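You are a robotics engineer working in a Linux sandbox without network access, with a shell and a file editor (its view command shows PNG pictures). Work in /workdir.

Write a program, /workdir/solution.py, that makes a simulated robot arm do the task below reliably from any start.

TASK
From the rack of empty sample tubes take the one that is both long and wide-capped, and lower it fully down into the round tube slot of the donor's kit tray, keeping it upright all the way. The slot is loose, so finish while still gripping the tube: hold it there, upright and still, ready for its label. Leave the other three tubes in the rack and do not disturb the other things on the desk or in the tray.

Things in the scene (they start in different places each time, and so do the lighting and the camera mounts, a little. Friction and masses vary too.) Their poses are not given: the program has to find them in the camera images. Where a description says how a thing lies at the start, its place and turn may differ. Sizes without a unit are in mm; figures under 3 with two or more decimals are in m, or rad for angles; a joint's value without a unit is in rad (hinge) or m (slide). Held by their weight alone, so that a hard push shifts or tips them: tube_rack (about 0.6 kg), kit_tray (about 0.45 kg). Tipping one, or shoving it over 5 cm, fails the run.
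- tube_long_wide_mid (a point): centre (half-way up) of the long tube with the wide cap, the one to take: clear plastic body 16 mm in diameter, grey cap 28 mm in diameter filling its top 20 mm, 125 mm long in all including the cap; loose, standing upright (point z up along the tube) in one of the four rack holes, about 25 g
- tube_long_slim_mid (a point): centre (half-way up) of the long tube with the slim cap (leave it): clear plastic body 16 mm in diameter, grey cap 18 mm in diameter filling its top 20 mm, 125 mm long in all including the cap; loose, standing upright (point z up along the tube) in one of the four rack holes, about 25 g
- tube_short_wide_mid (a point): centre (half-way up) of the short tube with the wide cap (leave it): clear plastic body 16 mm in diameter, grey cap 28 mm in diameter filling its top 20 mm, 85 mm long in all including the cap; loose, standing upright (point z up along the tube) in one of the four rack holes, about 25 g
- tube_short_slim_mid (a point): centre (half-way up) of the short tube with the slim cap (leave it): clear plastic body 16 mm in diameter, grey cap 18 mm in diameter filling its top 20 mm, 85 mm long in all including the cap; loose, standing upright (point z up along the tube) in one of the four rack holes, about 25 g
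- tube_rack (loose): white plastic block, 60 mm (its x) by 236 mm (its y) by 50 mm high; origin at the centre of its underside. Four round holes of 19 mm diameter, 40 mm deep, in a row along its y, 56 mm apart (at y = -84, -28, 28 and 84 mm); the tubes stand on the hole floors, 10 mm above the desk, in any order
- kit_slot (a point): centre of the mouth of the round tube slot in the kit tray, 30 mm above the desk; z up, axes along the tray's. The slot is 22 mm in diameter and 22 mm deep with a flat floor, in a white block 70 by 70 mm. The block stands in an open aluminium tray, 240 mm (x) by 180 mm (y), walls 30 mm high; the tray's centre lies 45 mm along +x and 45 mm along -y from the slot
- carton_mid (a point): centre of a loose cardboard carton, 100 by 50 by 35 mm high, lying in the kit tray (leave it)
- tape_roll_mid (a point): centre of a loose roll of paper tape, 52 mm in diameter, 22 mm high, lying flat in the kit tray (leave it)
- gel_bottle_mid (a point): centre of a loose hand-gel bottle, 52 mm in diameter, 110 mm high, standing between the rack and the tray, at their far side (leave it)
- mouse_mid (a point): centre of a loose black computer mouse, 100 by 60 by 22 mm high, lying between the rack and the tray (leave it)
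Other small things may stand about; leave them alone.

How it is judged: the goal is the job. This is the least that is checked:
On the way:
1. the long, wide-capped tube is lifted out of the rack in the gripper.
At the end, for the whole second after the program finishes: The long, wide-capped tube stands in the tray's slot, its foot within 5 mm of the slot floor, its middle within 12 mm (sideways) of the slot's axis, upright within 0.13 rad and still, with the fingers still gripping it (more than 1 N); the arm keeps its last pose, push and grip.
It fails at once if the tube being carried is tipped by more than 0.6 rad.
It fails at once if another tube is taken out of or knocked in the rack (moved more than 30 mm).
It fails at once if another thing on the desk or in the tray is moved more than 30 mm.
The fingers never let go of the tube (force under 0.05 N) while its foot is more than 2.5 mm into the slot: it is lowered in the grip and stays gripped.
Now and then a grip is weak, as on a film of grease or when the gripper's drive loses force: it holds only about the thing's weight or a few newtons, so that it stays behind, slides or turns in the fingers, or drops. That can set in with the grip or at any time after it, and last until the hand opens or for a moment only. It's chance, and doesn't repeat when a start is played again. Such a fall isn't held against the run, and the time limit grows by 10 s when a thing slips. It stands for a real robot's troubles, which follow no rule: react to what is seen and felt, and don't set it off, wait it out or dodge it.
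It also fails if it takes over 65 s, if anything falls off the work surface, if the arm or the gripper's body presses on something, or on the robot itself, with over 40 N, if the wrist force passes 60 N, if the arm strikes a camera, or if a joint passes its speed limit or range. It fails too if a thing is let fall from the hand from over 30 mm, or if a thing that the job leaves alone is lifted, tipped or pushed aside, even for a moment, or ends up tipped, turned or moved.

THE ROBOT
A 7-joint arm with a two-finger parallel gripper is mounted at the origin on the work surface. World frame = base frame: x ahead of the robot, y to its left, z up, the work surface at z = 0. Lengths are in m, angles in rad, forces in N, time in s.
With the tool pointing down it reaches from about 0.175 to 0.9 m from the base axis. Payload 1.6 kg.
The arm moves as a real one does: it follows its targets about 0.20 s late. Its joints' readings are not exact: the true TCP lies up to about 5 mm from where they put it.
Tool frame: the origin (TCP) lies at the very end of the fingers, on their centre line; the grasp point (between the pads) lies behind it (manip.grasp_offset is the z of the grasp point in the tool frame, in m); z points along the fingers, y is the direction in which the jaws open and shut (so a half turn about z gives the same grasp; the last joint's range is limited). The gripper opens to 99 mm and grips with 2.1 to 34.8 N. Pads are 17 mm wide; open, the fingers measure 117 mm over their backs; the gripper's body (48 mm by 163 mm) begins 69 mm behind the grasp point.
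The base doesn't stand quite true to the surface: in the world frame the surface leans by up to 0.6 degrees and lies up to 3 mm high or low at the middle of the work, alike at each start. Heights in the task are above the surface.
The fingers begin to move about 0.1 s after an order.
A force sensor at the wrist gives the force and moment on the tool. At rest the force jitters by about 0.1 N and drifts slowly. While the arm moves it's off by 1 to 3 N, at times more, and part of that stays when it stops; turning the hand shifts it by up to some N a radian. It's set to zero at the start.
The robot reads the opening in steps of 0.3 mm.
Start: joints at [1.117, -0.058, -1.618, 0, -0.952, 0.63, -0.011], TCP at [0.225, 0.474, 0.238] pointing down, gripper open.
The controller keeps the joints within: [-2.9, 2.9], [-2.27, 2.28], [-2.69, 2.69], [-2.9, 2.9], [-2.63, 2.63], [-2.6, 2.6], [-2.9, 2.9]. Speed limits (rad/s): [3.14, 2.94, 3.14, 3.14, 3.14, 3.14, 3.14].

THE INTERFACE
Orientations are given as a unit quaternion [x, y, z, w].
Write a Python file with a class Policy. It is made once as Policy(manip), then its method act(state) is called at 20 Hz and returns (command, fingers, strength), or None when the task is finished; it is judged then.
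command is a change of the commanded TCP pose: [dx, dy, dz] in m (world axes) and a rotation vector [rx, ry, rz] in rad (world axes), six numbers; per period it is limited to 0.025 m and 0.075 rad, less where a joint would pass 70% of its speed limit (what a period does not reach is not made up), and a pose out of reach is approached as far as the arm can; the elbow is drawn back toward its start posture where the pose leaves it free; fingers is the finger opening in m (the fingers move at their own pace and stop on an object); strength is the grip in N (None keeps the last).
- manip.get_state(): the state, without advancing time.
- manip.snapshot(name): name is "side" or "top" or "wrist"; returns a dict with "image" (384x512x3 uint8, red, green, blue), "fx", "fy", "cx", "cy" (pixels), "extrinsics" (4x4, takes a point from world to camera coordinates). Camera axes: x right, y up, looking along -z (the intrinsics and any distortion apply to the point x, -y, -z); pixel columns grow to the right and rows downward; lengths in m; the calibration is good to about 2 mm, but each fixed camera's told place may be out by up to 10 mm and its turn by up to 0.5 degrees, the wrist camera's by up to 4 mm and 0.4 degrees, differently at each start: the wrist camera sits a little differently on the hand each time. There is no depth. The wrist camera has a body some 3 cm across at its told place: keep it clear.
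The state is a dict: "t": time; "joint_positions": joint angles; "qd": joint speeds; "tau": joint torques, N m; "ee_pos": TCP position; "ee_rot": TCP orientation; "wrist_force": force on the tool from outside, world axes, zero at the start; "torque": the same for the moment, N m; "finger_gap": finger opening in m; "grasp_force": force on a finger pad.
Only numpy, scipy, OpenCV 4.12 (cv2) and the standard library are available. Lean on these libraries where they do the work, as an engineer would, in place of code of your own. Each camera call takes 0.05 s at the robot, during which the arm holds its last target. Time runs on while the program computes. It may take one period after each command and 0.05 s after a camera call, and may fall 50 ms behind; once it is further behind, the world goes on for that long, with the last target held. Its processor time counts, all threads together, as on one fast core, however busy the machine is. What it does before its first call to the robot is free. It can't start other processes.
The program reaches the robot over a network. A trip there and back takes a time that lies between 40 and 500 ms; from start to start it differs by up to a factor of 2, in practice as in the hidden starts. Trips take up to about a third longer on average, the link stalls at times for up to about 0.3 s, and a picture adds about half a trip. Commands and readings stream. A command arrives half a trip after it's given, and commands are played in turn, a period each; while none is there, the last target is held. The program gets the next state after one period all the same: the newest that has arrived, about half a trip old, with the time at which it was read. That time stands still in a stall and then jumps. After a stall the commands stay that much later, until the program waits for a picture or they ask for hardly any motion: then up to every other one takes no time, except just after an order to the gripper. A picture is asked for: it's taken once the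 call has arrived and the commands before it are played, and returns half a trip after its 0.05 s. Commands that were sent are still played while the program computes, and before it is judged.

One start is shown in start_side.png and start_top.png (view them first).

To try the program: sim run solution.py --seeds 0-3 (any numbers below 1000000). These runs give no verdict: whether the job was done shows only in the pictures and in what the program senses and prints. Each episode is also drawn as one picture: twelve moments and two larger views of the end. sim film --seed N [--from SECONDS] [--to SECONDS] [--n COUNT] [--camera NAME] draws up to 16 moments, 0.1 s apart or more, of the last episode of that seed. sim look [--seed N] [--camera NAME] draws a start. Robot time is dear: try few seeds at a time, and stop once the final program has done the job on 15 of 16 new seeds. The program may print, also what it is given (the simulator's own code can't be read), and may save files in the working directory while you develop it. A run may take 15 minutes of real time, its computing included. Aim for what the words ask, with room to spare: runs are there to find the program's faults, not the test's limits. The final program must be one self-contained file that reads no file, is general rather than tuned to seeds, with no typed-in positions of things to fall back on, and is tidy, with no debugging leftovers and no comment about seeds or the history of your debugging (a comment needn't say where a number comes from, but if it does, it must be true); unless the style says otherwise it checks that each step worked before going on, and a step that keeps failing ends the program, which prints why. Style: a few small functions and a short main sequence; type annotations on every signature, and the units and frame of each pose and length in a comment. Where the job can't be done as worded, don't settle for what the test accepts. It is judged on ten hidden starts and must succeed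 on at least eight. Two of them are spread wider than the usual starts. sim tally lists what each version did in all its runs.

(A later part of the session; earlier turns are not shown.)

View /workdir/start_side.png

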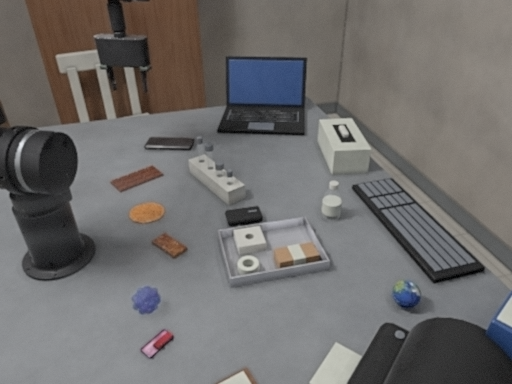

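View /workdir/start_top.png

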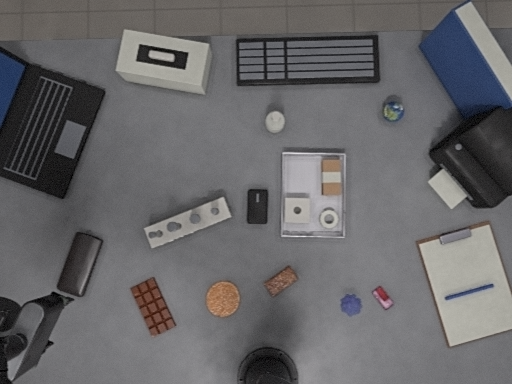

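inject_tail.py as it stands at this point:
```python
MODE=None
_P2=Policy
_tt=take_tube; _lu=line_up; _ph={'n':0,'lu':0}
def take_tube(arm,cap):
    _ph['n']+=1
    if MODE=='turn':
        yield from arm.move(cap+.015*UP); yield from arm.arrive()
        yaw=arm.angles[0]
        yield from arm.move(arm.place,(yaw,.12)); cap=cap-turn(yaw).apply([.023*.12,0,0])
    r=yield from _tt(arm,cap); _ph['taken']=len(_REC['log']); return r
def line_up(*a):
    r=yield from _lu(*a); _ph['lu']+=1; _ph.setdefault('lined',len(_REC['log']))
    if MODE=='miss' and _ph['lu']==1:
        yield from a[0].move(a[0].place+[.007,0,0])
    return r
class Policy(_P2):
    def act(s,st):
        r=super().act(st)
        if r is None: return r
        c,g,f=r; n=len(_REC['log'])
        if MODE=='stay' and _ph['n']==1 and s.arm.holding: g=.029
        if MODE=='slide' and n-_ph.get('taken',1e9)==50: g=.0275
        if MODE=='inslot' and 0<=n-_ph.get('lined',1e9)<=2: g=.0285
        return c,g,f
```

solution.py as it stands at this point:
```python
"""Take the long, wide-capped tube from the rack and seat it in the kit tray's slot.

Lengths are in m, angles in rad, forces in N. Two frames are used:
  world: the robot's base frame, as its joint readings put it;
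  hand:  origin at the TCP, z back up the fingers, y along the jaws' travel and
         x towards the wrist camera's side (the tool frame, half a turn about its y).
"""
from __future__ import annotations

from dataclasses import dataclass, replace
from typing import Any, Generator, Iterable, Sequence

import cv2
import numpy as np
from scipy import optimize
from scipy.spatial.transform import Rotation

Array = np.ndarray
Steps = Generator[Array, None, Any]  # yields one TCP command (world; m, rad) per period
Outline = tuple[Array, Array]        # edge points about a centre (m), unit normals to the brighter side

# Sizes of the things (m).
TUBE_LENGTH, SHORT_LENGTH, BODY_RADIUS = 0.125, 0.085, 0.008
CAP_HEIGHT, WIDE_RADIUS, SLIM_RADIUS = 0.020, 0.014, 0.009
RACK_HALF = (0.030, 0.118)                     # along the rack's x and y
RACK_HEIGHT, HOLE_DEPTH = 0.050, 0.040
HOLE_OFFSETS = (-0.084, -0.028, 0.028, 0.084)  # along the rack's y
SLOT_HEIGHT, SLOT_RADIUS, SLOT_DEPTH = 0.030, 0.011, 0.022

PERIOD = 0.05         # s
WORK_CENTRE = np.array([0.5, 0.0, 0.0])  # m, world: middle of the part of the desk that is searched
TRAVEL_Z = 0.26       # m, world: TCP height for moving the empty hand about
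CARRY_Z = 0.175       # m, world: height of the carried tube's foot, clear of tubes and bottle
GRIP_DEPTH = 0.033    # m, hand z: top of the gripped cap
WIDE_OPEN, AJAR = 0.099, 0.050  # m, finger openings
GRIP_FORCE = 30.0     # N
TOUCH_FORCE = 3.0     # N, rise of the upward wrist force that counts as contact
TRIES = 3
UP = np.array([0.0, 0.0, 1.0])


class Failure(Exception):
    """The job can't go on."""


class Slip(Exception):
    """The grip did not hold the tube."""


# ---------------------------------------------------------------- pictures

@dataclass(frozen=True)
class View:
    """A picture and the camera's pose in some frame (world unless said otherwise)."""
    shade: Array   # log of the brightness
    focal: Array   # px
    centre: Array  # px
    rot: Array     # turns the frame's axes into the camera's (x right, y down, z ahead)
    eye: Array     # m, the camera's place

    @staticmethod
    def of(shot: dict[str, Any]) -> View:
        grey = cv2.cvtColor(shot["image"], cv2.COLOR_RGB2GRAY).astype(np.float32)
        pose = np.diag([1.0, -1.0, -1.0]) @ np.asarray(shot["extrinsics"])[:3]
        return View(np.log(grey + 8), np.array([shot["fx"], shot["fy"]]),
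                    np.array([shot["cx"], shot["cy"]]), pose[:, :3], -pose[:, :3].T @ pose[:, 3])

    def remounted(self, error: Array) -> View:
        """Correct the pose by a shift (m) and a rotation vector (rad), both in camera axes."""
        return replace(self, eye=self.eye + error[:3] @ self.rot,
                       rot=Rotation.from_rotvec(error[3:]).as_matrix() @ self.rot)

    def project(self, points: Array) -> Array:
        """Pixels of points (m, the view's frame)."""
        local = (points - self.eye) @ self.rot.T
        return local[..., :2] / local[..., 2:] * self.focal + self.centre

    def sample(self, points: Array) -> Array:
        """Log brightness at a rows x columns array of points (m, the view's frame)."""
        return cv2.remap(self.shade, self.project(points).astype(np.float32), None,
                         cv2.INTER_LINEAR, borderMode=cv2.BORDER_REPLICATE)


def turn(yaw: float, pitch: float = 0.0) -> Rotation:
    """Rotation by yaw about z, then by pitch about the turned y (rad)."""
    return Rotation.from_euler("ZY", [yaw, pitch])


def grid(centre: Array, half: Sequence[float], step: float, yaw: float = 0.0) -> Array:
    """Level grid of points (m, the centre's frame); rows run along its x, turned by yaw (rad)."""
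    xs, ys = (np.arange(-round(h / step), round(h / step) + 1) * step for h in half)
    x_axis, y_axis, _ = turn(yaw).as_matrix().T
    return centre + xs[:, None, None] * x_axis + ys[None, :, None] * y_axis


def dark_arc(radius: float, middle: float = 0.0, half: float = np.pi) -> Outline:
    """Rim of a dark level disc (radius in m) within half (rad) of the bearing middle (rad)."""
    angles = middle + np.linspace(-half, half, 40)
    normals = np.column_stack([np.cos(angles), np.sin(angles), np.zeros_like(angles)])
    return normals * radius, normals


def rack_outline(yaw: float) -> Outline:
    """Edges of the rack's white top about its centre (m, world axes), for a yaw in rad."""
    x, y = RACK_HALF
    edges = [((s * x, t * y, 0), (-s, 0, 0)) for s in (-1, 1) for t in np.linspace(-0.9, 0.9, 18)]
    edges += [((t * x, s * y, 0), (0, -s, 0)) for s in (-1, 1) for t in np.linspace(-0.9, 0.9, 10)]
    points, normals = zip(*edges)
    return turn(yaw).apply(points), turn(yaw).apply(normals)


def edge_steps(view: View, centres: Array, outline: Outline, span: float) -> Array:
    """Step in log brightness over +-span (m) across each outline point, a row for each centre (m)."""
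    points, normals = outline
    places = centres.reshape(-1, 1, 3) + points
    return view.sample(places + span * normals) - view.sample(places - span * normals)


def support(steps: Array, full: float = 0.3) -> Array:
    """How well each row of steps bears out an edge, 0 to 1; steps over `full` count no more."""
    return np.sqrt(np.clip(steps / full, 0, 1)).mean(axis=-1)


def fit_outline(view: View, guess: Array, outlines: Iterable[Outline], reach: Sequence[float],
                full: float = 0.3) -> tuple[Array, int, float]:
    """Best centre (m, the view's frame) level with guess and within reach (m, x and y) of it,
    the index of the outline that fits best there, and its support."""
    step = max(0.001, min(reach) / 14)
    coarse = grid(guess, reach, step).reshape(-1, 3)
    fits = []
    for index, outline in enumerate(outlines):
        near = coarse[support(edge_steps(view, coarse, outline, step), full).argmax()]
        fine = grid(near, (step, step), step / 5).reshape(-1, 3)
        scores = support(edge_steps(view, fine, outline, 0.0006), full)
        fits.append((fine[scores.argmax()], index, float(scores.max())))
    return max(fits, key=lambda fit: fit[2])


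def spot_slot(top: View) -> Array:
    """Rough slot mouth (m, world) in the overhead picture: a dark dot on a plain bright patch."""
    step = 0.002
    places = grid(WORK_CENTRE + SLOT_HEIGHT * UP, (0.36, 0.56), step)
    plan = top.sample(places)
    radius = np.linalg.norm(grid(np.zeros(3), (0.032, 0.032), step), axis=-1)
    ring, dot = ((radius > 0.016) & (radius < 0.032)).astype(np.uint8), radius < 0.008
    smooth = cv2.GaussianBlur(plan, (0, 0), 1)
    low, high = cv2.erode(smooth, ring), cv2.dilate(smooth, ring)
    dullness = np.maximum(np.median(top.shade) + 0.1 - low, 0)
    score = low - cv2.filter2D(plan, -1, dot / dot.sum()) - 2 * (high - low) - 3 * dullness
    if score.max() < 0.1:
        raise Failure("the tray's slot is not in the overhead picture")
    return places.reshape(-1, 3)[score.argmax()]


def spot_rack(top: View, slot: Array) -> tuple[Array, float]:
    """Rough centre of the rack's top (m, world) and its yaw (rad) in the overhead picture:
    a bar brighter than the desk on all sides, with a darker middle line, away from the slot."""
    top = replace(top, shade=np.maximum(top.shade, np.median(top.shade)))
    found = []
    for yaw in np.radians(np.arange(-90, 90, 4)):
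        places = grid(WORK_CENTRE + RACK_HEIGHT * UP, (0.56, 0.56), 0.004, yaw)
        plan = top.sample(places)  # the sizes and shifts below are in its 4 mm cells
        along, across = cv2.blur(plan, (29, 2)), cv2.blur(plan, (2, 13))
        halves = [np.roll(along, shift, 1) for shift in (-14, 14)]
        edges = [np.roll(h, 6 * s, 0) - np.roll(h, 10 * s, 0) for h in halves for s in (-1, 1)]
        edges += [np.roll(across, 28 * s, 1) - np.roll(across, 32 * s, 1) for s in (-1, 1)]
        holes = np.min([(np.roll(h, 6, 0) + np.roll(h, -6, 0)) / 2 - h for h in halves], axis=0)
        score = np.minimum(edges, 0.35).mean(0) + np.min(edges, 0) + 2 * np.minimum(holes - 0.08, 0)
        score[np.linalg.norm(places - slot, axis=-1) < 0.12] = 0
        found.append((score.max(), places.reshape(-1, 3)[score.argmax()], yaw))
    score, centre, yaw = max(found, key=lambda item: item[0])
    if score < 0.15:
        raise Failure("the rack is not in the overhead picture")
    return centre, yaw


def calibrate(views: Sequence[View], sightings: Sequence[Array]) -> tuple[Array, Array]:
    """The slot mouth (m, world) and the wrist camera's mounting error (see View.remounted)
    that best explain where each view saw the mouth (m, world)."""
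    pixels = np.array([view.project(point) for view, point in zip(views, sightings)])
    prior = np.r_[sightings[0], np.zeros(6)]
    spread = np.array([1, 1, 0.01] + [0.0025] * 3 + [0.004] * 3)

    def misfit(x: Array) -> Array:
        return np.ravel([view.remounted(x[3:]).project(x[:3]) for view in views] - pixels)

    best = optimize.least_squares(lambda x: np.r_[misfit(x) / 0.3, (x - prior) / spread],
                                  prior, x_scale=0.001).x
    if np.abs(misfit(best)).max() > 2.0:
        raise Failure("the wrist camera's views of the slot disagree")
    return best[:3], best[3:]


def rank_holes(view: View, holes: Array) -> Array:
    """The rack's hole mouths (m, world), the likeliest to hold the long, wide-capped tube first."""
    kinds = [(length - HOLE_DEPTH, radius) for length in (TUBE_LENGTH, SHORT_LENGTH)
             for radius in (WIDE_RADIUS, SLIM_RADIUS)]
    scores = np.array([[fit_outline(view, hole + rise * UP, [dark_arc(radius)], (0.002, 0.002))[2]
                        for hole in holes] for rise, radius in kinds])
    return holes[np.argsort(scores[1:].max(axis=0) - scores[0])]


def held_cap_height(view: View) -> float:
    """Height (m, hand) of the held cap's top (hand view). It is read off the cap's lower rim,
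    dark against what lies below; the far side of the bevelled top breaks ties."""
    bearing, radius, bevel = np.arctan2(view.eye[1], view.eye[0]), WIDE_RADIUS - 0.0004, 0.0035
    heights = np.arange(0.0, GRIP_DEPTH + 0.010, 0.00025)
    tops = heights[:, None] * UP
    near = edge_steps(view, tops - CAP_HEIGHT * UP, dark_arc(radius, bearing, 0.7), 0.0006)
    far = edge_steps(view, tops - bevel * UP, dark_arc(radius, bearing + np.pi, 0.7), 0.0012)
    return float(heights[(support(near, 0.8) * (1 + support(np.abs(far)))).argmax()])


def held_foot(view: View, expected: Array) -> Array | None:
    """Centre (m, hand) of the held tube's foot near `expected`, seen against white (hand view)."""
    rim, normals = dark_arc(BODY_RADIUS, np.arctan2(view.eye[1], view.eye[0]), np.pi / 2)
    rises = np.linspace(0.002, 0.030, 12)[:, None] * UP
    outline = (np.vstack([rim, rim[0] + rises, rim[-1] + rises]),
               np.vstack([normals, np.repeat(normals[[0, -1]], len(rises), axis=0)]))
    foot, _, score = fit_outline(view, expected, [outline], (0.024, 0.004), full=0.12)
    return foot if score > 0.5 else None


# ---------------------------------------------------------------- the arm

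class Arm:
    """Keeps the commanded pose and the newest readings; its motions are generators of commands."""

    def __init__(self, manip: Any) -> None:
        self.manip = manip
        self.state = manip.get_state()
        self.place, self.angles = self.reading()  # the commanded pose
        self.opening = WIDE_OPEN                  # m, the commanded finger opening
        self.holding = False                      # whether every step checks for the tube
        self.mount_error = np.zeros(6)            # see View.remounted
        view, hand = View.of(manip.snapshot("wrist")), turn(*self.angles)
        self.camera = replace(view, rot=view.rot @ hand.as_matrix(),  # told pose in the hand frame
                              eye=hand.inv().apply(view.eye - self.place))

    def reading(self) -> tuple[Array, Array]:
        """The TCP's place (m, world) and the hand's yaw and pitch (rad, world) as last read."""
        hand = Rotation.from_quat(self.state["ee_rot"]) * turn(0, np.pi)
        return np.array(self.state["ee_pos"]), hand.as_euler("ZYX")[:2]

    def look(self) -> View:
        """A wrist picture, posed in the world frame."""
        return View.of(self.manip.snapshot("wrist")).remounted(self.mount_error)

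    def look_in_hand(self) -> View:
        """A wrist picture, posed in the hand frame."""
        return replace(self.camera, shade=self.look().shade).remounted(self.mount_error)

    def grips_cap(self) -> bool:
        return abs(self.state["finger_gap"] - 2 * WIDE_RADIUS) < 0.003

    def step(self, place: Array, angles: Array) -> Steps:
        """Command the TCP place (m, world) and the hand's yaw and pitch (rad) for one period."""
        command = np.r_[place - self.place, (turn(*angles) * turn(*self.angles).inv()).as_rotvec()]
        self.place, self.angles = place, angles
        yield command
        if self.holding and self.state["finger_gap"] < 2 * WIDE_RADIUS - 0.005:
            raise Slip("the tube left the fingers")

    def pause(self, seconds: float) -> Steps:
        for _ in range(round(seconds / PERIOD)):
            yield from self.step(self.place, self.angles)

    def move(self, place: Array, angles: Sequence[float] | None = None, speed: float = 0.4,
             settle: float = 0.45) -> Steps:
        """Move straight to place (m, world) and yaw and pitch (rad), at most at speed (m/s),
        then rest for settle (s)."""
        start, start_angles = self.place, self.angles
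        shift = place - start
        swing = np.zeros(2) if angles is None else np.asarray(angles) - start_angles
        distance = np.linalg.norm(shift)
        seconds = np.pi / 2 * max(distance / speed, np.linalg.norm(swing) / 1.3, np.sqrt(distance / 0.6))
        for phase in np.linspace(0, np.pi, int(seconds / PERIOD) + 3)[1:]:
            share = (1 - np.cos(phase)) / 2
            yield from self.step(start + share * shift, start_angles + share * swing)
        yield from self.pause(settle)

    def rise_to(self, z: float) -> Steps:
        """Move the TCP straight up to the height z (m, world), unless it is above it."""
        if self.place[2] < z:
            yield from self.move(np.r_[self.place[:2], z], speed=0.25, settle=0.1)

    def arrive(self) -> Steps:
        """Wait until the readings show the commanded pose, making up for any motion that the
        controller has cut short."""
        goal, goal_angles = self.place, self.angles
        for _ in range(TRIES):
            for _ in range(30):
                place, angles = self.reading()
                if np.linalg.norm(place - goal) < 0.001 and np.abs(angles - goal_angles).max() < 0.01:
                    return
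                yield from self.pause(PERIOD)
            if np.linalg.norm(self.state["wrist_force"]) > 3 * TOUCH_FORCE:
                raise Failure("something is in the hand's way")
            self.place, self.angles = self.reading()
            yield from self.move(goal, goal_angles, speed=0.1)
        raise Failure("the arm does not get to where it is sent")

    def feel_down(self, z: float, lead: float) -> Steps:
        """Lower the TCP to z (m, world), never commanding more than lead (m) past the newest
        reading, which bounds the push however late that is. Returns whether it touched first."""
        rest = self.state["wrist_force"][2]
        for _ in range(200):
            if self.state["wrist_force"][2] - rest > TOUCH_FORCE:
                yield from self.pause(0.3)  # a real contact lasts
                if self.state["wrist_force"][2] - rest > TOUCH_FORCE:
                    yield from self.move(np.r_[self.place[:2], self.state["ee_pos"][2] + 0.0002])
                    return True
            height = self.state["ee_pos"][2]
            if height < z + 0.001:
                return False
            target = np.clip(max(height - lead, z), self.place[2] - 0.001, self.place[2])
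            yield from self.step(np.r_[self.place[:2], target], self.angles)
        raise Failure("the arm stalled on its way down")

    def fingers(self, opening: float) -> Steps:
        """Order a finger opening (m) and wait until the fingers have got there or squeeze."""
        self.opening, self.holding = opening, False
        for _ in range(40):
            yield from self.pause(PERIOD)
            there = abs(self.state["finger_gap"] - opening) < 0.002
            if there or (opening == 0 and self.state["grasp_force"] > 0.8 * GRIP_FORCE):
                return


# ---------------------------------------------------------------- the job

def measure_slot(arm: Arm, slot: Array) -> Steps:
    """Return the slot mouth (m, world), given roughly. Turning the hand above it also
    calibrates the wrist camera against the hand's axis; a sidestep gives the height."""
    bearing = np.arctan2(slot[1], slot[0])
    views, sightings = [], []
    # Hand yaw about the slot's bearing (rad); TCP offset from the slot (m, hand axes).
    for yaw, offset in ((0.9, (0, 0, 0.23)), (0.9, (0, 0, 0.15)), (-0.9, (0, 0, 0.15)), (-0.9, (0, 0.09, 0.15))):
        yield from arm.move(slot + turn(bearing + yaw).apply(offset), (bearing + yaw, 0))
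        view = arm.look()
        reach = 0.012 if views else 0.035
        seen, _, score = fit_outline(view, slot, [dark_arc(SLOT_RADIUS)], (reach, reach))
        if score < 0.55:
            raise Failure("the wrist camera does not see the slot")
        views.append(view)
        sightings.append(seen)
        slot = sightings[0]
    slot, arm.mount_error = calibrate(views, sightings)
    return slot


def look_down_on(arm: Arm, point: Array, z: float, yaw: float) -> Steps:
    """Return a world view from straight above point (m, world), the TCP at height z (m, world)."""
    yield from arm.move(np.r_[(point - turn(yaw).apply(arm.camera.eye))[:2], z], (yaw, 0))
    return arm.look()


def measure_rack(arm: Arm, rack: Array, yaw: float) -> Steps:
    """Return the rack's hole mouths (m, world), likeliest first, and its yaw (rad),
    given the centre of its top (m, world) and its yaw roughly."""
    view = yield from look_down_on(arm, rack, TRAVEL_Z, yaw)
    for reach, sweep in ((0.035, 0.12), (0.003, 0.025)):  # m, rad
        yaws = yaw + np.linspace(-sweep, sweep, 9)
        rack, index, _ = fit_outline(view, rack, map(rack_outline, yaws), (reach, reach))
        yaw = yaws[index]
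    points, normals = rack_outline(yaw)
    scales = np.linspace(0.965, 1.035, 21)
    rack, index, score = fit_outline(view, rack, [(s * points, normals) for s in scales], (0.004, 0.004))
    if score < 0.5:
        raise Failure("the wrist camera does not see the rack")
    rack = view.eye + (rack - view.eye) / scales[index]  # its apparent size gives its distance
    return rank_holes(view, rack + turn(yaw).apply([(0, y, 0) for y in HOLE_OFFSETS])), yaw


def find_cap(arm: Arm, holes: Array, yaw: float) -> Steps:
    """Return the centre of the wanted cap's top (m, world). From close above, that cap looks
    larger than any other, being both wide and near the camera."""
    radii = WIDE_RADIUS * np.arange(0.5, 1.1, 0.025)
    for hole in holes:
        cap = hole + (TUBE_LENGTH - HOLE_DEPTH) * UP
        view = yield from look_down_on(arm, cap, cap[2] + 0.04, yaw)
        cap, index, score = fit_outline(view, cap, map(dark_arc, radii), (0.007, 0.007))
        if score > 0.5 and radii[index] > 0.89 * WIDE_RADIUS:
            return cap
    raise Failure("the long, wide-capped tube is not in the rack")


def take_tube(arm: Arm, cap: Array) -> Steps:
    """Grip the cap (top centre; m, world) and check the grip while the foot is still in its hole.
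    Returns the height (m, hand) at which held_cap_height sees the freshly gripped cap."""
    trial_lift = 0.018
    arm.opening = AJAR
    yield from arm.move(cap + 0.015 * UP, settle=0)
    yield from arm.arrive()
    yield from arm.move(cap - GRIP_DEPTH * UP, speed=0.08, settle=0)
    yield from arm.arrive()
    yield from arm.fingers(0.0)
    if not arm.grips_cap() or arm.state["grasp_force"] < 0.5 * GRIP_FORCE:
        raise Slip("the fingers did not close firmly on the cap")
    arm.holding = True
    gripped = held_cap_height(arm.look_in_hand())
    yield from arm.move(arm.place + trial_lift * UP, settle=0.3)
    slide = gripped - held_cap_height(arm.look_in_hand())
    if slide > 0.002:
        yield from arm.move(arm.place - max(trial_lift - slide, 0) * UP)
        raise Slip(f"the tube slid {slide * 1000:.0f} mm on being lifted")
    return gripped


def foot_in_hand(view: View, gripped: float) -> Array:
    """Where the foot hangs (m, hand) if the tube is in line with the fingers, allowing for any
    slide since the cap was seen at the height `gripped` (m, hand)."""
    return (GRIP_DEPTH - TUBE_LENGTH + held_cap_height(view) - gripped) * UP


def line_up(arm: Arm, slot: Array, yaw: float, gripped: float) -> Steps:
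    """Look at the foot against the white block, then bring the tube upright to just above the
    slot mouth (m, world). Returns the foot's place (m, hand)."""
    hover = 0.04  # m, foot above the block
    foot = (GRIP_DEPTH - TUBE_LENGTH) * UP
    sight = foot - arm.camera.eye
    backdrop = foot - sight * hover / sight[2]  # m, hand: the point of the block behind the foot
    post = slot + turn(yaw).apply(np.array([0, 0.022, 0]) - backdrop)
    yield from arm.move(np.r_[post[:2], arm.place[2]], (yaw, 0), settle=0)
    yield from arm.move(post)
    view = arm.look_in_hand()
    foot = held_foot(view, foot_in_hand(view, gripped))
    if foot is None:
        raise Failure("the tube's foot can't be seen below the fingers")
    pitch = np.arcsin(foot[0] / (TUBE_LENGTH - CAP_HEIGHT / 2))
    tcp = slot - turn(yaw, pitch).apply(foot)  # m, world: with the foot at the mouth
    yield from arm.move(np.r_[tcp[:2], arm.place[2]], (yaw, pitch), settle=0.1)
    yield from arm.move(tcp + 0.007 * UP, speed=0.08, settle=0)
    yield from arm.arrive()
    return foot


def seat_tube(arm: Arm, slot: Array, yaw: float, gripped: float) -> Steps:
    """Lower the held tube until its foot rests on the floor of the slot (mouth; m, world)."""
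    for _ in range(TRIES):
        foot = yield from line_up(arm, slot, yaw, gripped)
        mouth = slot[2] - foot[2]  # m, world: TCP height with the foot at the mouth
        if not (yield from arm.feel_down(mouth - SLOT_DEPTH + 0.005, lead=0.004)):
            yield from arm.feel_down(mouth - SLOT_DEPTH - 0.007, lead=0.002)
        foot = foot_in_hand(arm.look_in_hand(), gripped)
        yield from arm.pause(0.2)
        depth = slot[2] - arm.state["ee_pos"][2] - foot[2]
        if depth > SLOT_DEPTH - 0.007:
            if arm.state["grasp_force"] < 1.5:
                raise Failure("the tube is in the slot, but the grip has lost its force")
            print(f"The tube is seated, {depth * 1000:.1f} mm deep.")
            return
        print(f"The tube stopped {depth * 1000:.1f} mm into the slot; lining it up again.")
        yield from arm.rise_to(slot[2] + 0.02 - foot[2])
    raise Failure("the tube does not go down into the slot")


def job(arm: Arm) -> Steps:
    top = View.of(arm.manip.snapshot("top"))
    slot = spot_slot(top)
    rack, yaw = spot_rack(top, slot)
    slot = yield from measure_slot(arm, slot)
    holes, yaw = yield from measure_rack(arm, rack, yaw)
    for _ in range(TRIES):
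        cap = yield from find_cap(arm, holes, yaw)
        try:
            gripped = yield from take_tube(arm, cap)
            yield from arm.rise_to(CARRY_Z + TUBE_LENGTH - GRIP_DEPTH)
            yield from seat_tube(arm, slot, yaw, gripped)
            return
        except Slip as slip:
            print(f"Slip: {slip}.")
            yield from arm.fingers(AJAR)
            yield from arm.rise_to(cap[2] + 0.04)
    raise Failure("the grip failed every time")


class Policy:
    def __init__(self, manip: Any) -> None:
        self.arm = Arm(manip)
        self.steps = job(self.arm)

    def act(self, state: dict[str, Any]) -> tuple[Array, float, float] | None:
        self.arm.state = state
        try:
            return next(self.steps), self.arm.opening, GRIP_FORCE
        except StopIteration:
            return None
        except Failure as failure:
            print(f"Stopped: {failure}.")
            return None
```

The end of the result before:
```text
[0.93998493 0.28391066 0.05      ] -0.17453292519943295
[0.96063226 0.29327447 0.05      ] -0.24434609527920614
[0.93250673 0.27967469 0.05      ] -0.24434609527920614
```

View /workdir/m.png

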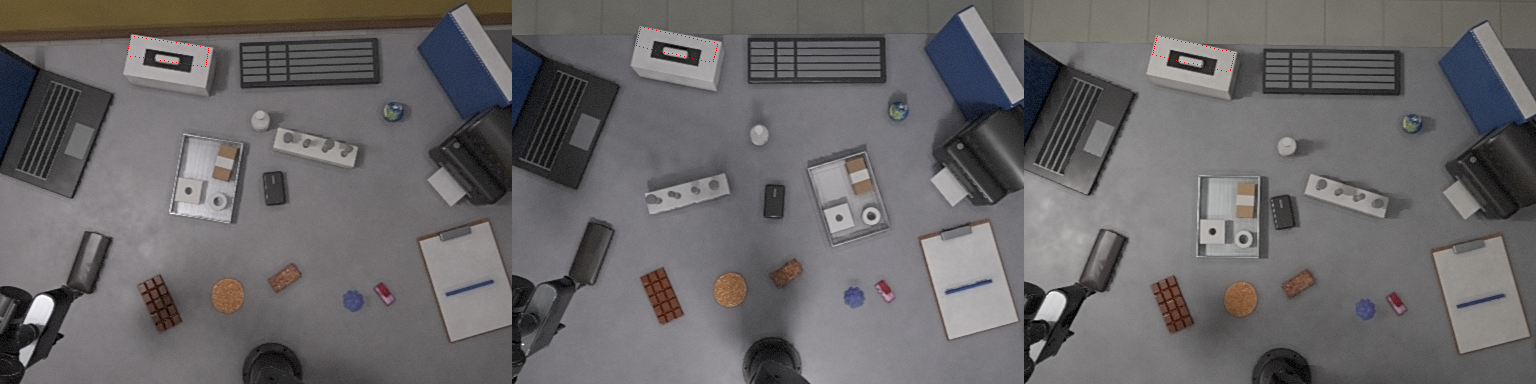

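```bash
cd /workdir; cat > t5.py <<'E'
from solution import *
import pickle,glob
shot=pickle.load(open(sorted(glob.glob('data/p*'))[0],'rb'))['top']
def run(top,slot):
    top = replace(top, shade=np.maximum(top.shade, np.median(top.shade)-.1)); P=[];S=[[],[],[]]
    for yaw in np.radians(np.arange(-90, 90, 4)):
        places = grid(WORK_CENTRE + RACK_HEIGHT * UP, (0.56, 0.56), 0.004, yaw)
        plan = top.sample(places)
        along, across = cv2.blur(plan, (29, 2)), cv2.blur(plan, (2, 13))
        halves = [np.roll(along, shift, 1) for shift in (-14, 14)]
        edges = [np.roll(h, 6 * s, 0) - np.roll(h, 10 * s, 0) for h in halves for s in (-1, 1)]
        edges += [np.roll(across, 28 * s, 1) - np.roll(across, 32 * s, 1) for s in (-1, 1)]
        holes = np.min([(np.roll(h, 6, 0) + np.roll(h, -6, 0)) / 2 - h for h in halves], axis=0)
        score = np.minimum(edges, 0.35).mean(0) + np.min(edges, 0) + 2 * np.minimum(holes - 0.08, 0)
        q=cv2.blur(plan,(14,2)); q=np.min([np.roll(np.roll(q,6*s,0)-np.roll(q,10*s,0),j,1) for s in(-1,1) for j in(-21,-7,7,21)],0)
        bad=(np.linalg.norm(places - slot, axis=-1) < 0.12)|(np.linalg.norm(places,axis=-1)>.85)
        for L,sc in zip(S,(score,score+np.minimum(q,.2),score+2*np.minimum(q-.05,0))): L.append(np.where(bad,-1,sc).ravel())
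        P.append(places.reshape(-1,3))
    P=np.vstack(P); o=[]
    for L in S:
        L=np.concatenate(L); b=P[L.argmax()]; far=np.linalg.norm(P-b,axis=1)>.1
        o+=[L.max(),L[far].max()]
    return o,b,P[far][L[far].argmax()]
R=[]
for f in sorted(glob.glob('looks/*')):
    shot['image']=cv2.imread(f)[...,::-1].copy(); v=View.of(shot); o,b,c=run(v,spot_slot(v)); R.append(o)
    if o[0]-o[1]<.3: print(f,np.round(o,2),b.round(2),c.round(2))
R=np.array(R); print(R.min(0).round(2),R.max(0).round(2),(R[:,::2]-R[:,1::2]).min(0))
E
python t5.py
```

```text
looks/t14.png [0.49 0.24 0.69 0.23 0.49 0.13] [ 0.61 -0.14  0.05] [0.55 0.01 0.05]
looks/u106.png [0.4  0.17 0.54 0.18 0.4  0.09] [ 0.65 -0.14  0.05] [ 0.67 -0.04  0.05]
looks/u107.png [0.37 0.13 0.57 0.13 0.37 0.02] [0.52 0.26 0.05] [0.5  0.36 0.05]
[ 0.37  0.07  0.54  0.06  0.37 -0.04] [0.79 0.24 0.99 0.23 0.79 0.13] [0.23141812 0.3652444  0.30700183]
```

```bash
cd /workdir; python - <<'E'
import re
s=open('solution.py').read()
def rep(a,b):
    global s
    assert s.count(a)==1,a
    s=s.replace(a,b)
rep("Iterable, Sequence\n","Iterable, Sequence, TypeVar\n")
rep('''Steps = Generator[Array, None, Any]  # yields one TCP command (world; m, rad) per period
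Outline = tuple[Array, Array]        # edge''','''Result = TypeVar("Result")
Steps = Generator[Array, None, Result]  # yields one TCP command (world; m, rad) per period
Outline = tuple[Array, Array]           # edge''')
rep("TRAVEL_Z = 0.26 ","REACH = 0.85          # m from the base: nothing farther can be the rack\nTRAVEL_Z = 0.26 ")
rep("a bar brighter than the desk on all sides, with a darker middle line, away from the slot.","a bar brighter than the desk on all sides, with a darker middle line, away from the slot\n    (m, world).")
rep("np.maximum(top.shade, np.median(top.shade)))","np.maximum(top.shade, np.median(top.shade) - 0.1))")
rep('''        score = np.minimum(edges, 0.35).mean(0) + np.min(edges, 0) + 2 * np.minimum(holes - 0.08, 0)
        score[np.linalg.norm(places - slot, axis=-1) < 0.12] = 0
''','''        short = cv2.blur(plan, (14, 2))
        weakest = np.min([np.roll(short, (6 * s, shift), (0, 1)) - np.roll(short, (10 * s, shift), (0, 1))
                          for s in (-1, 1) for shift in (-21, -7, 7, 21)], axis=0)
        score = (np.minimum(edges, 0.35).mean(0) + np.min(edges, 0) + np.minimum(weakest, 0.2)
                 + 2 * np.minimum(holes - 0.08, 0))
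        score[(np.linalg.norm(places - slot, axis=-1) < 0.12) | (np.linalg.norm(places, axis=-1) > REACH)] = 0
''')
rep("if score < 0.15:","if score < 0.2:")
rep('''    return float(heights[(support(near, 0.8) * (1 + support(np.abs(far)))).argmax()])
''','''    scores = support(near, 0.8) * (1 + support(np.abs(far)))
    if scores.max() < 0.35:
        raise Failure("the cap can't be seen between the pads")
    return float(heights[scores.argmax()])
''')
rep('''    def grips_cap(self) -> bool:
        return abs(self.state["finger_gap"] - 2 * WIDE_RADIUS) < 0.003
''','''    def grips_firmly(self) -> bool:
        """Whether the fingers are a wide cap apart and squeeze about as hard as ordered."""
        return (abs(self.state["finger_gap"] - 2 * WIDE_RADIUS) < 0.003
                and self.state["grasp_force"] > 0.7 * GRIP_FORCE)
''')
rep('''    if not arm.grips_cap() or arm.state["grasp_force"] < 0.5 * GRIP_FORCE:''','''    if not arm.grips_firmly():''')
rep('''    if slide > 0.002:
        yield from arm.move(arm.place - max(trial_lift - slide, 0) * UP)
        raise Slip(f"the tube slid {slide * 1000:.0f} mm on being lifted")
''','''    yield from arm.pause(PERIOD)
    if slide > 0.002 or not arm.grips_firmly():
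        slip = Slip(f"on being lifted the tube slid {slide * 1000:.0f} mm, "
                    f"gripped with {arm.state['grasp_force']:.0f} N")
        yield from arm.move(arm.place - np.clip(trial_lift - slide, 0, trial_lift) * UP)
        raise slip
''')
rep('''    trial_lift = 0.018
''','''    trial_lift = 0.018  # m
''')
rep('''Returns the foot's place (m, hand)."""''','''Returns the foot's place (m, hand), or None if it isn't seen."""''')
rep('''        raise Failure("the tube's foot can't be seen below the fingers")
''','''        return None
''')
rep('''        mouth = slot[2] - foot[2]''','''        if foot is None:
            print("The tube's foot is not seen; looking again.")
            continue
        mouth = slot[2] - foot[2]''')
rep('"the tube does not go down into the slot"','"the tube could not be lined up and lowered into the slot"')
rep('print(f"Slip: {slip}.")','print(f"Weak grip: {slip}.")')
ret={'feel_down':'bool','measure_slot':'Array','look_down_on':'View','measure_rack':'tuple[Array, float]','find_cap':'Array','take_tube':'float','line_up':'Array | None'}
s=re.sub(r'def (\w+)(\((?:(?!def ).)*?\)) -> Steps:',lambda m:f"def {m[1]}{m[2]} -> Steps[{ret.get(m[1],'None')}]:",s,flags=re.S)
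open('solution.py','w').write(s)
E
grep -n "Steps" solution.py; python - <<'E'
from solution import *
import pickle,glob
shot=pickle.load(open(sorted(glob.glob('data/p*'))[0],'rb'))['top']
for n in (106,107,130):
    shot['image']=cv2.imread(f'looks/u{n}.png')[...,::-1].copy(); v=View.of(shot); print(spot_rack(v,spot_slot(v)))
E
mv data/s* old/; cat solution.py rec_tail.py > inj.py; sed "s/^MODE=None/MODE='slide'/; s/if MODE=='slide' and n-_ph.get('taken',1e9)==50: g=.0275/if 40<=n-_ph.get('taken',1e9)<=41: g=.0285/" inject_tail.py >> inj.py; sim run inj.py --seeds 107
```

```text
20:Steps = Generator[Array, None, Result]  # yields one TCP command (world; m, rad) per period
268:    def step(self, place: Array, angles: Array) -> Steps[None]:
276:    def pause(self, seconds: float) -> Steps[None]:
281:             settle: float = 0.45) -> Steps[None]:
294:    def rise_to(self, z: float) -> Steps[None]:
299:    def arrive(self) -> Steps[None]:
315:    def feel_down(self, z: float, lead: float) -> Steps[bool]:
332:    def fingers(self, opening: float) -> Steps[None]:
344:def measure_slot(arm: Arm, slot: Array) -> Steps[Array]:
364:def look_down_on(arm: Arm, point: Array, z: float, yaw: float) -> Steps[View]:
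370:def measure_rack(arm: Arm, rack: Array, yaw: float) -> Steps[tuple[Array, float]]:
387:def find_cap(arm: Arm, holes: Array, yaw: float) -> Steps[Array]:
400:def take_tube(arm: Arm, cap: Array) -> Steps[float]:
431:def line_up(arm: Arm, slot: Array, yaw: float, gripped: float) -> Steps[Array | None]:
453:def seat_tube(arm: Arm, slot: Array, yaw: float, gripped: float) -> Steps[None]:
476:def job(arm: Arm) -> Steps[None]:
(array([ 0.64657986, -0.13960783,  0.05      ]), np.float64(-0.24434609527920614))
(array([0.51665934, 0.26386827, 0.05      ]), np.float64(0.24434609527920614))
(array([ 0.50495649, -0.15302102,  0.05      ]), np.float64(-0.3141592653589793))
seed 107: ran (33.69 s, 0.42 s of it while the program computed)
  peaks (forces smoothed over 0.04 s; joint_speed as a share of its limit): {'wrist_N': 11.87, 'joint_speed': 0.4}
  printed:
       10.4 calibrate (array([ 0.4312, -0.1942,  0.0263]), array([-1.8,  0.6, -0.1,  0.6, -3.5, -1.7]))
       18.8 held_cap_height 33.5
       19.8 held_cap_height 33.5
       24.6 held_cap_height 26.5
       24.6 held_foot [  0.2   0.8 -99. ]
       31.6 held_cap_height 26.8
    The tube is seated, 20.2 mm deep.
      fits 0/0.93/13 0/0.98/1 0/0.97/3 0/0.98/2 4/0.71/13 6/0.79/0 12/0.81/0 18/0.95/1 0/0.86/1
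       data/s1799219113_5064.pkl F [-0.4  1.1  5.7] grip min [0.125  0.0268] end 30.0
seed 107 drawn, picture: /workdir/pics/film_28_107.png
1 run
```

```bash
cd /workdir; sim run solution.py --seeds 500-507
```

```text
seed 500: ran (32.46 s, 0.95 s of it while the program computed)
  peaks (forces smoothed over 0.04 s; joint_speed as a share of its limit): {'wrist_N': 10.93, 'joint_speed': 0.39}
  printed:
    The tube is seated, 21.8 mm deep.
seed 501: ran (33.77 s, 0.42 s of it while the program computed)
  peaks (forces smoothed over 0.04 s; joint_speed as a share of its limit): {'wrist_N': 9.25, 'joint_speed': 0.4}
  printed:
    The tube is seated, 19.6 mm deep.
seed 502: ran (29.57 s, 0.97 s of it while the program computed)
  peaks (forces smoothed over 0.04 s; joint_speed as a share of its limit): {'wrist_N': 8.17, 'joint_speed': 0.43}
  printed:
    The tube is seated, 19.9 mm deep.
seed 503: ran (30.87 s, 1.06 s of it while the program computed)
  peaks (forces smoothed over 0.04 s; joint_speed as a share of its limit): {'wrist_N': 8.41, 'joint_speed': 0.4}
  printed:
    The tube is seated, 19.6 mm deep.
seed 504: ran (37.68 s, 0.21 s of it while the program computed)
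  peaks (forces smoothed over 0.04 s; joint_speed as a share of its limit): {'wrist_N': 9.84, 'joint_speed': 0.4}
  printed:
    Weak grip: on being lifted the tube slid -0 mm, gripped with 6 N.
    The tube is seated, 19.7 mm deep.
seed 505: ran (31.19 s, 0.36 s of it while the program computed)
  peaks (forces smoothed over 0.04 s; joint_speed as a share of its limit): {'wrist_N': 9.48, 'joint_speed': 0.49}
  printed:
    The tube is seated, 19.6 mm deep.
seed 506: ran (30.48 s, 0.91 s of it while the program computed)
  peaks (forces smoothed over 0.04 s; joint_speed as a share of its limit): {'wrist_N': 10.2, 'joint_speed': 0.4}
  printed:
    The tube is seated, 21.7 mm deep.
seed 507: ran (32.44 s, 0.58 s of it while the program computed)
  peaks (forces smoothed over 0.04 s; joint_speed as a share of its limit): {'wrist_N': 10.21, 'joint_speed': 0.4}
  printed:
    The tube is seated, 19.7 mm deep.
seed 500 drawn, picture: /workdir/pics/film_36_500.png
seed 501 drawn, picture: /workdir/pics/film_36_501.png
seed 502 drawn, picture: /workdir/pics/film_36_502.png
seed 503 drawn, picture: /workdir/pics/film_36_503.png
seed 504 drawn, picture: /workdir/pics/film_36_504.png
seed 505 drawn, picture: /workdir/pics/film_36_505.png
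seed 506 drawn, picture: /workdir/pics/film_36_506.png
seed 507 drawn, picture: /workdir/pics/film_36_507.png
8 run
```

```bash
cd /workdir; sim run solution.py --seeds 508-515 | grep -v drawn; sim tally; python - <<'E'
import cv2,numpy as np,glob
ims=[]
for s in range(500,516):
    i=cv2.imread(glob.glob(f'pics/film_*_{s}.png')[0])[675:]
    i=np.hstack([i[150:430,200:500],i[90:370,700:1100]]); cv2.putText(i,str(s),(5,20),0,.7,(0,255,255),2); ims.append(i)
ims+=[i*0]*2
cv2.imwrite('m.png',np.vstack([np.hstack(ims[i:i+3]) for i in range(0,18,3)]))
E
```

View /workdir/m.png

```text
seed 508: ran (32.82 s, 0.59 s of it while the program computed)
  peaks (forces smoothed over 0.04 s; joint_speed as a share of its limit): {'wrist_N': 8.89, 'joint_speed': 0.4}
  printed:
    The tube is seated, 20.1 mm deep.
seed 509: ran (32.85 s, 0.89 s of it while the program computed)
  peaks (forces smoothed over 0.04 s; joint_speed as a share of its limit): {'wrist_N': 9.53, 'joint_speed': 0.4}
  printed:
    The tube is seated, 20.4 mm deep.
seed 510: ran (32.14 s, 0.99 s of it while the program computed)
  peaks (forces smoothed over 0.04 s; joint_speed as a share of its limit): {'wrist_N': 8.03, 'joint_speed': 0.4}
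  printed:
    The tube is seated, 20.6 mm deep.
seed 511: ran (31.27 s, 0.57 s of it while the program computed)
  peaks (forces smoothed over 0.04 s; joint_speed as a share of its limit): {'wrist_N': 11.45, 'joint_speed': 0.4}
  printed:
    The tube is seated, 20.1 mm deep.
seed 512: ran (31.17 s, 0.47 s of it while the program computed)
  peaks (forces smoothed over 0.04 s; joint_speed as a share of its limit): {'wrist_N': 10.55, 'joint_speed': 0.4}
  printed:
    The tube is seated, 19.9 mm deep.
seed 513: ran (29.32 s, 0.45 s of it while the program computed)
  peaks (forces smoothed over 0.04 s; joint_speed as a share of its limit): {'wrist_N': 9.37, 'joint_speed': 0.42}
  printed:
    The tube is seated, 21.2 mm deep.
seed 514: ran (32.49 s, 0.87 s of it while the program computed)
  peaks (forces smoothed over 0.04 s; joint_speed as a share of its limit): {'wrist_N': 7.8, 'joint_speed': 0.4}
  printed:
    The tube is seated, 20.5 mm deep.
seed 515: ran (30.55 s, 0.57 s of it while the program computed)
  peaks (forces smoothed over 0.04 s; joint_speed as a share of its limit): {'wrist_N': 9.22, 'joint_speed': 0.4}
  printed:
    The tube is seated, 21.5 mm deep.
8 run
version 1, probe.py: 2 runs, on seeds 0-1; peak wrist force 0 N, highest fall 0 mm, largest shift of a thing to be left alone 0 mm
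version 2, probe.py: 2 runs, on seeds 0-1; peak wrist force 1 N, highest fall 0 mm, largest shift of a thing to be left alone 0 mm
version 3, probe.py: 2 runs, on seeds 2-3; peak wrist force 14 N, highest fall 0 mm, largest shift of a thing to be left alone 0 mm
version 4, dev.py: 6 runs, on seeds 4-9; peak wrist force 12 N, highest fall 0 mm, largest shift of a thing to be left alone 0 mm
version 5, dev.py: 10 runs, on seeds 10-19; peak wrist force 11 N, highest fall 0 mm, largest shift of a thing to be left alone 0 mm
version 6, inj_stay.py: 1 runs, on seeds 20; peak wrist force 10 N, highest fall 0 mm, largest shift of a thing to be left alone 0 mm
version 7, inj_slide.py: 1 runs, on seeds 21; peak wrist force 11 N, highest fall 0 mm, largest shift of a thing to be left alone 0 mm
version 8, inj_turn.py: 1 runs, on seeds 22; peak wrist force 10 N, highest fall 0 mm, largest shift of a thing to be left alone 0 mm
version 9, inj_miss.py: 1 runs, on seeds 23; peak wrist force 16 N, highest fall 0 mm, largest shift of a thing to be left alone 0 mm
version 10, inj_inslot.py: 1 runs, on seeds 24; peak wrist force 16 N, highest fall 0 mm, largest shift of a thing to be left alone 0 mm
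version 11, inj.py: 1 runs, on seeds 107; peak wrist force 12 N, highest fall 0 mm, largest shift of a thing to be left alone 0 mm
version 12, solution.py as it stands: 16 runs, on seeds 500-515; peak wrist force 11 N, highest fall 0 mm, largest shift of a thing to be left alone 0 mm
```

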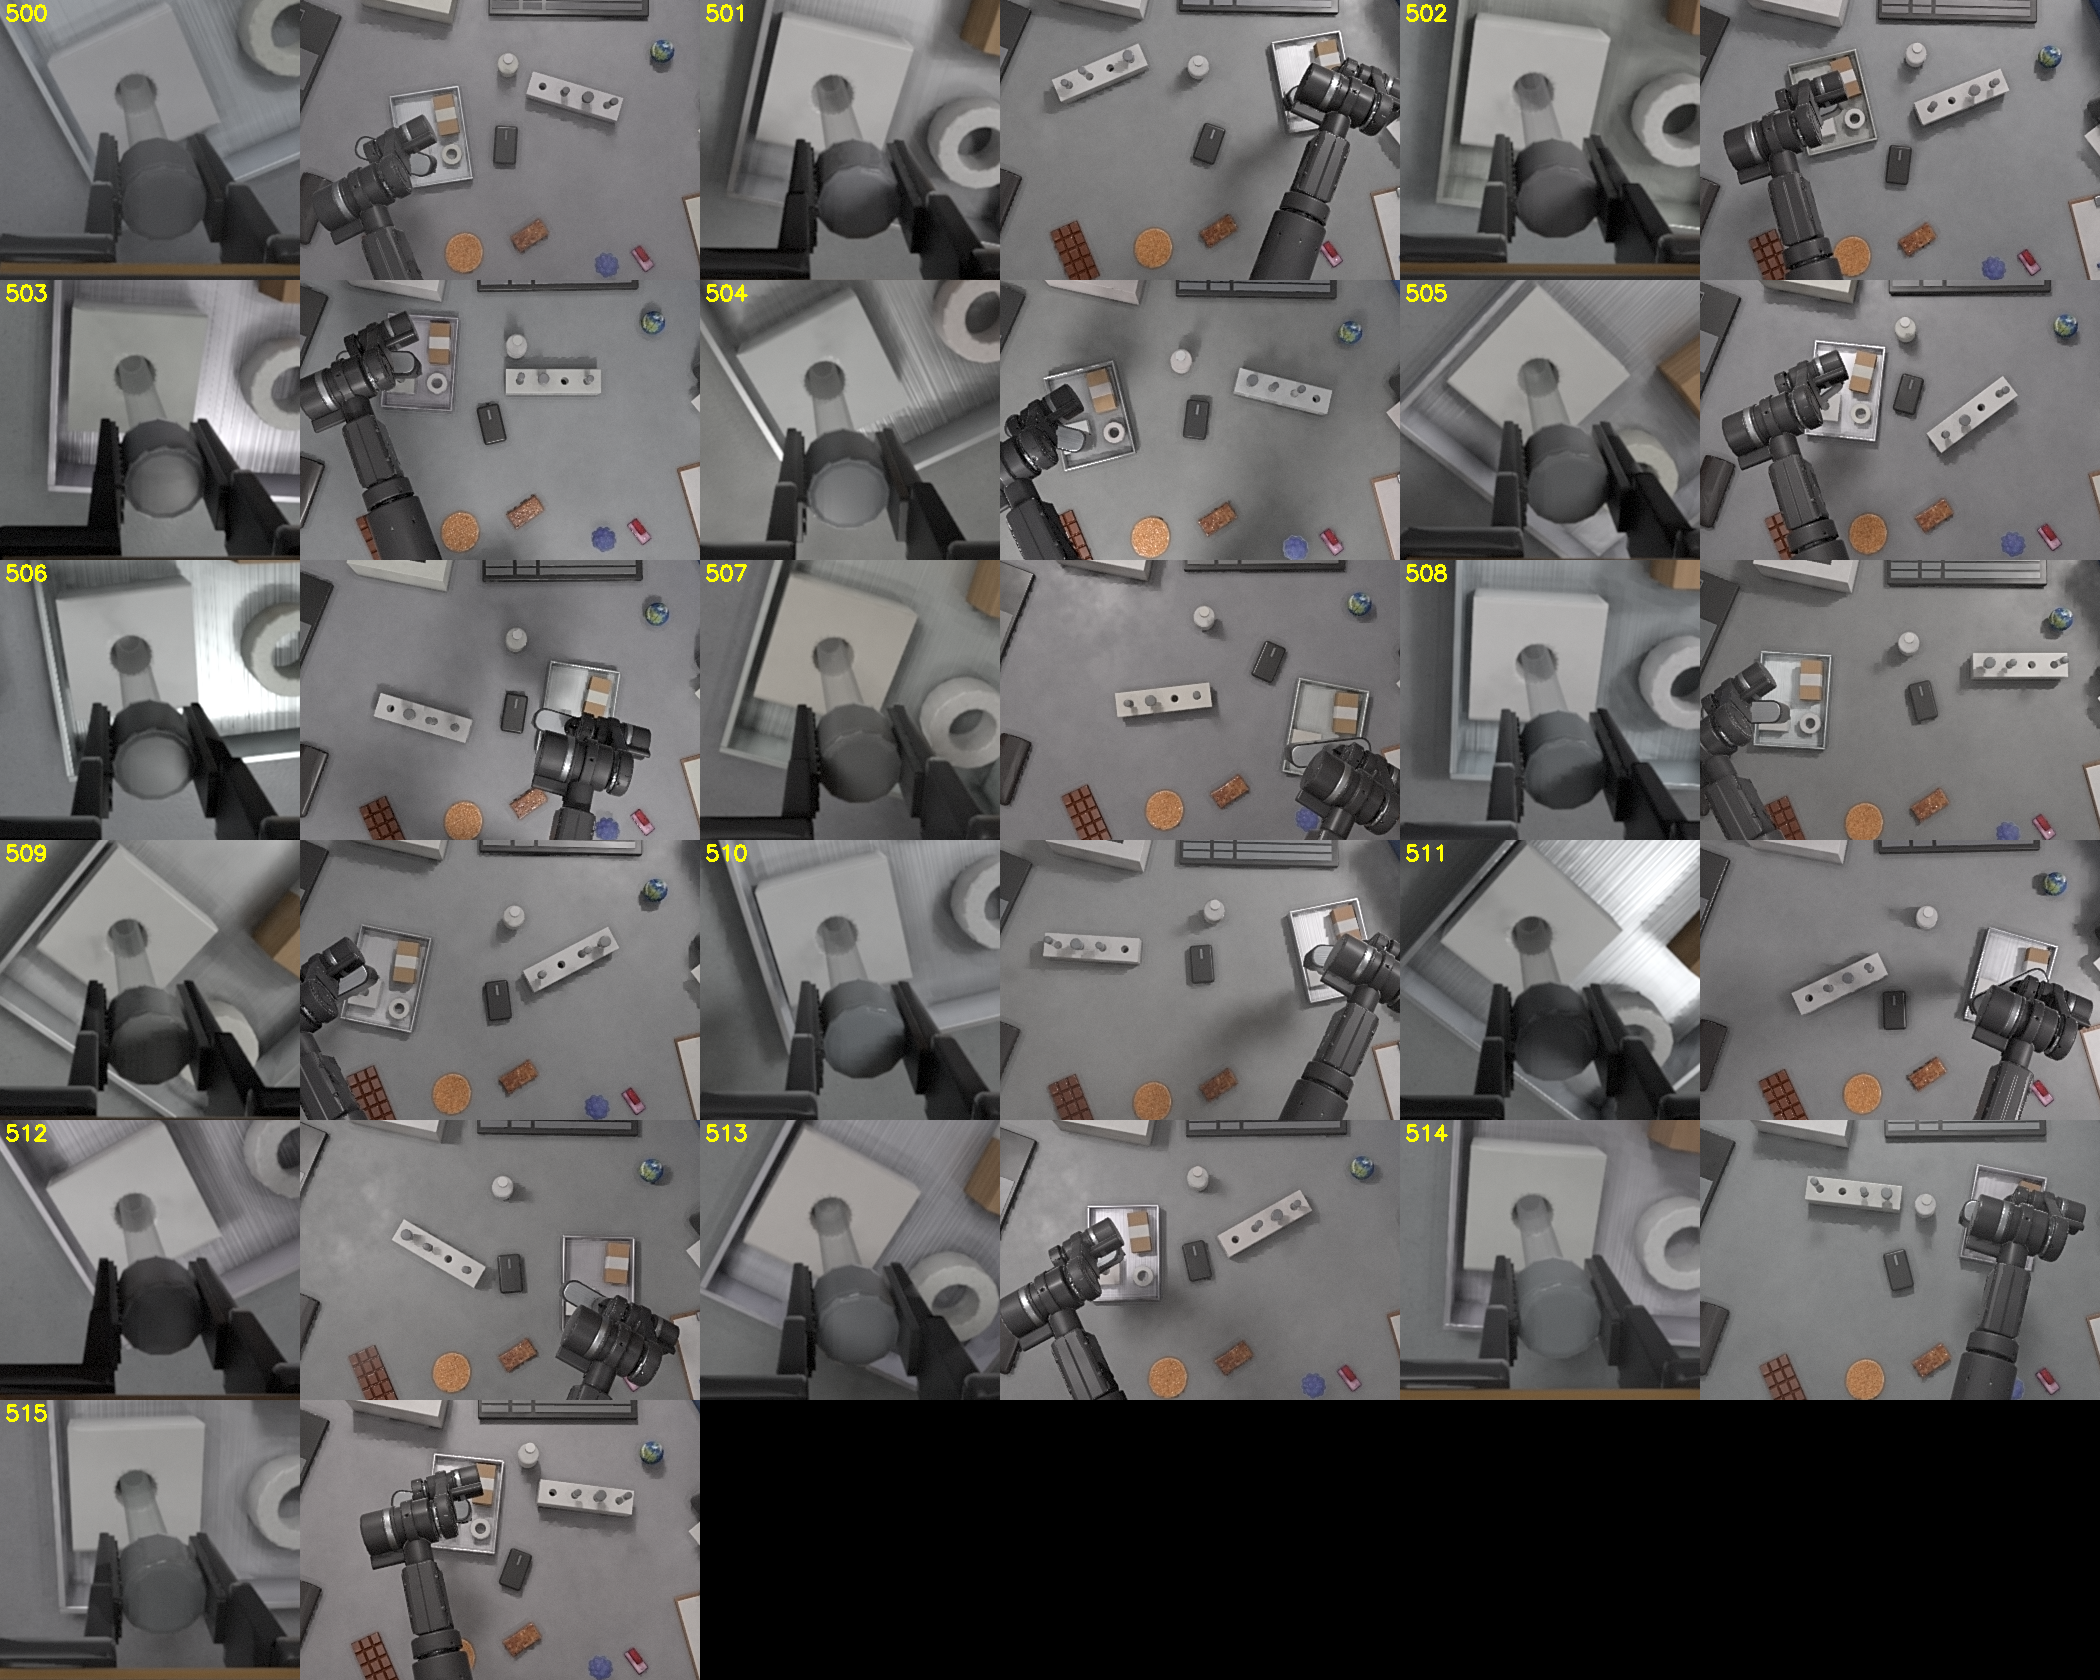

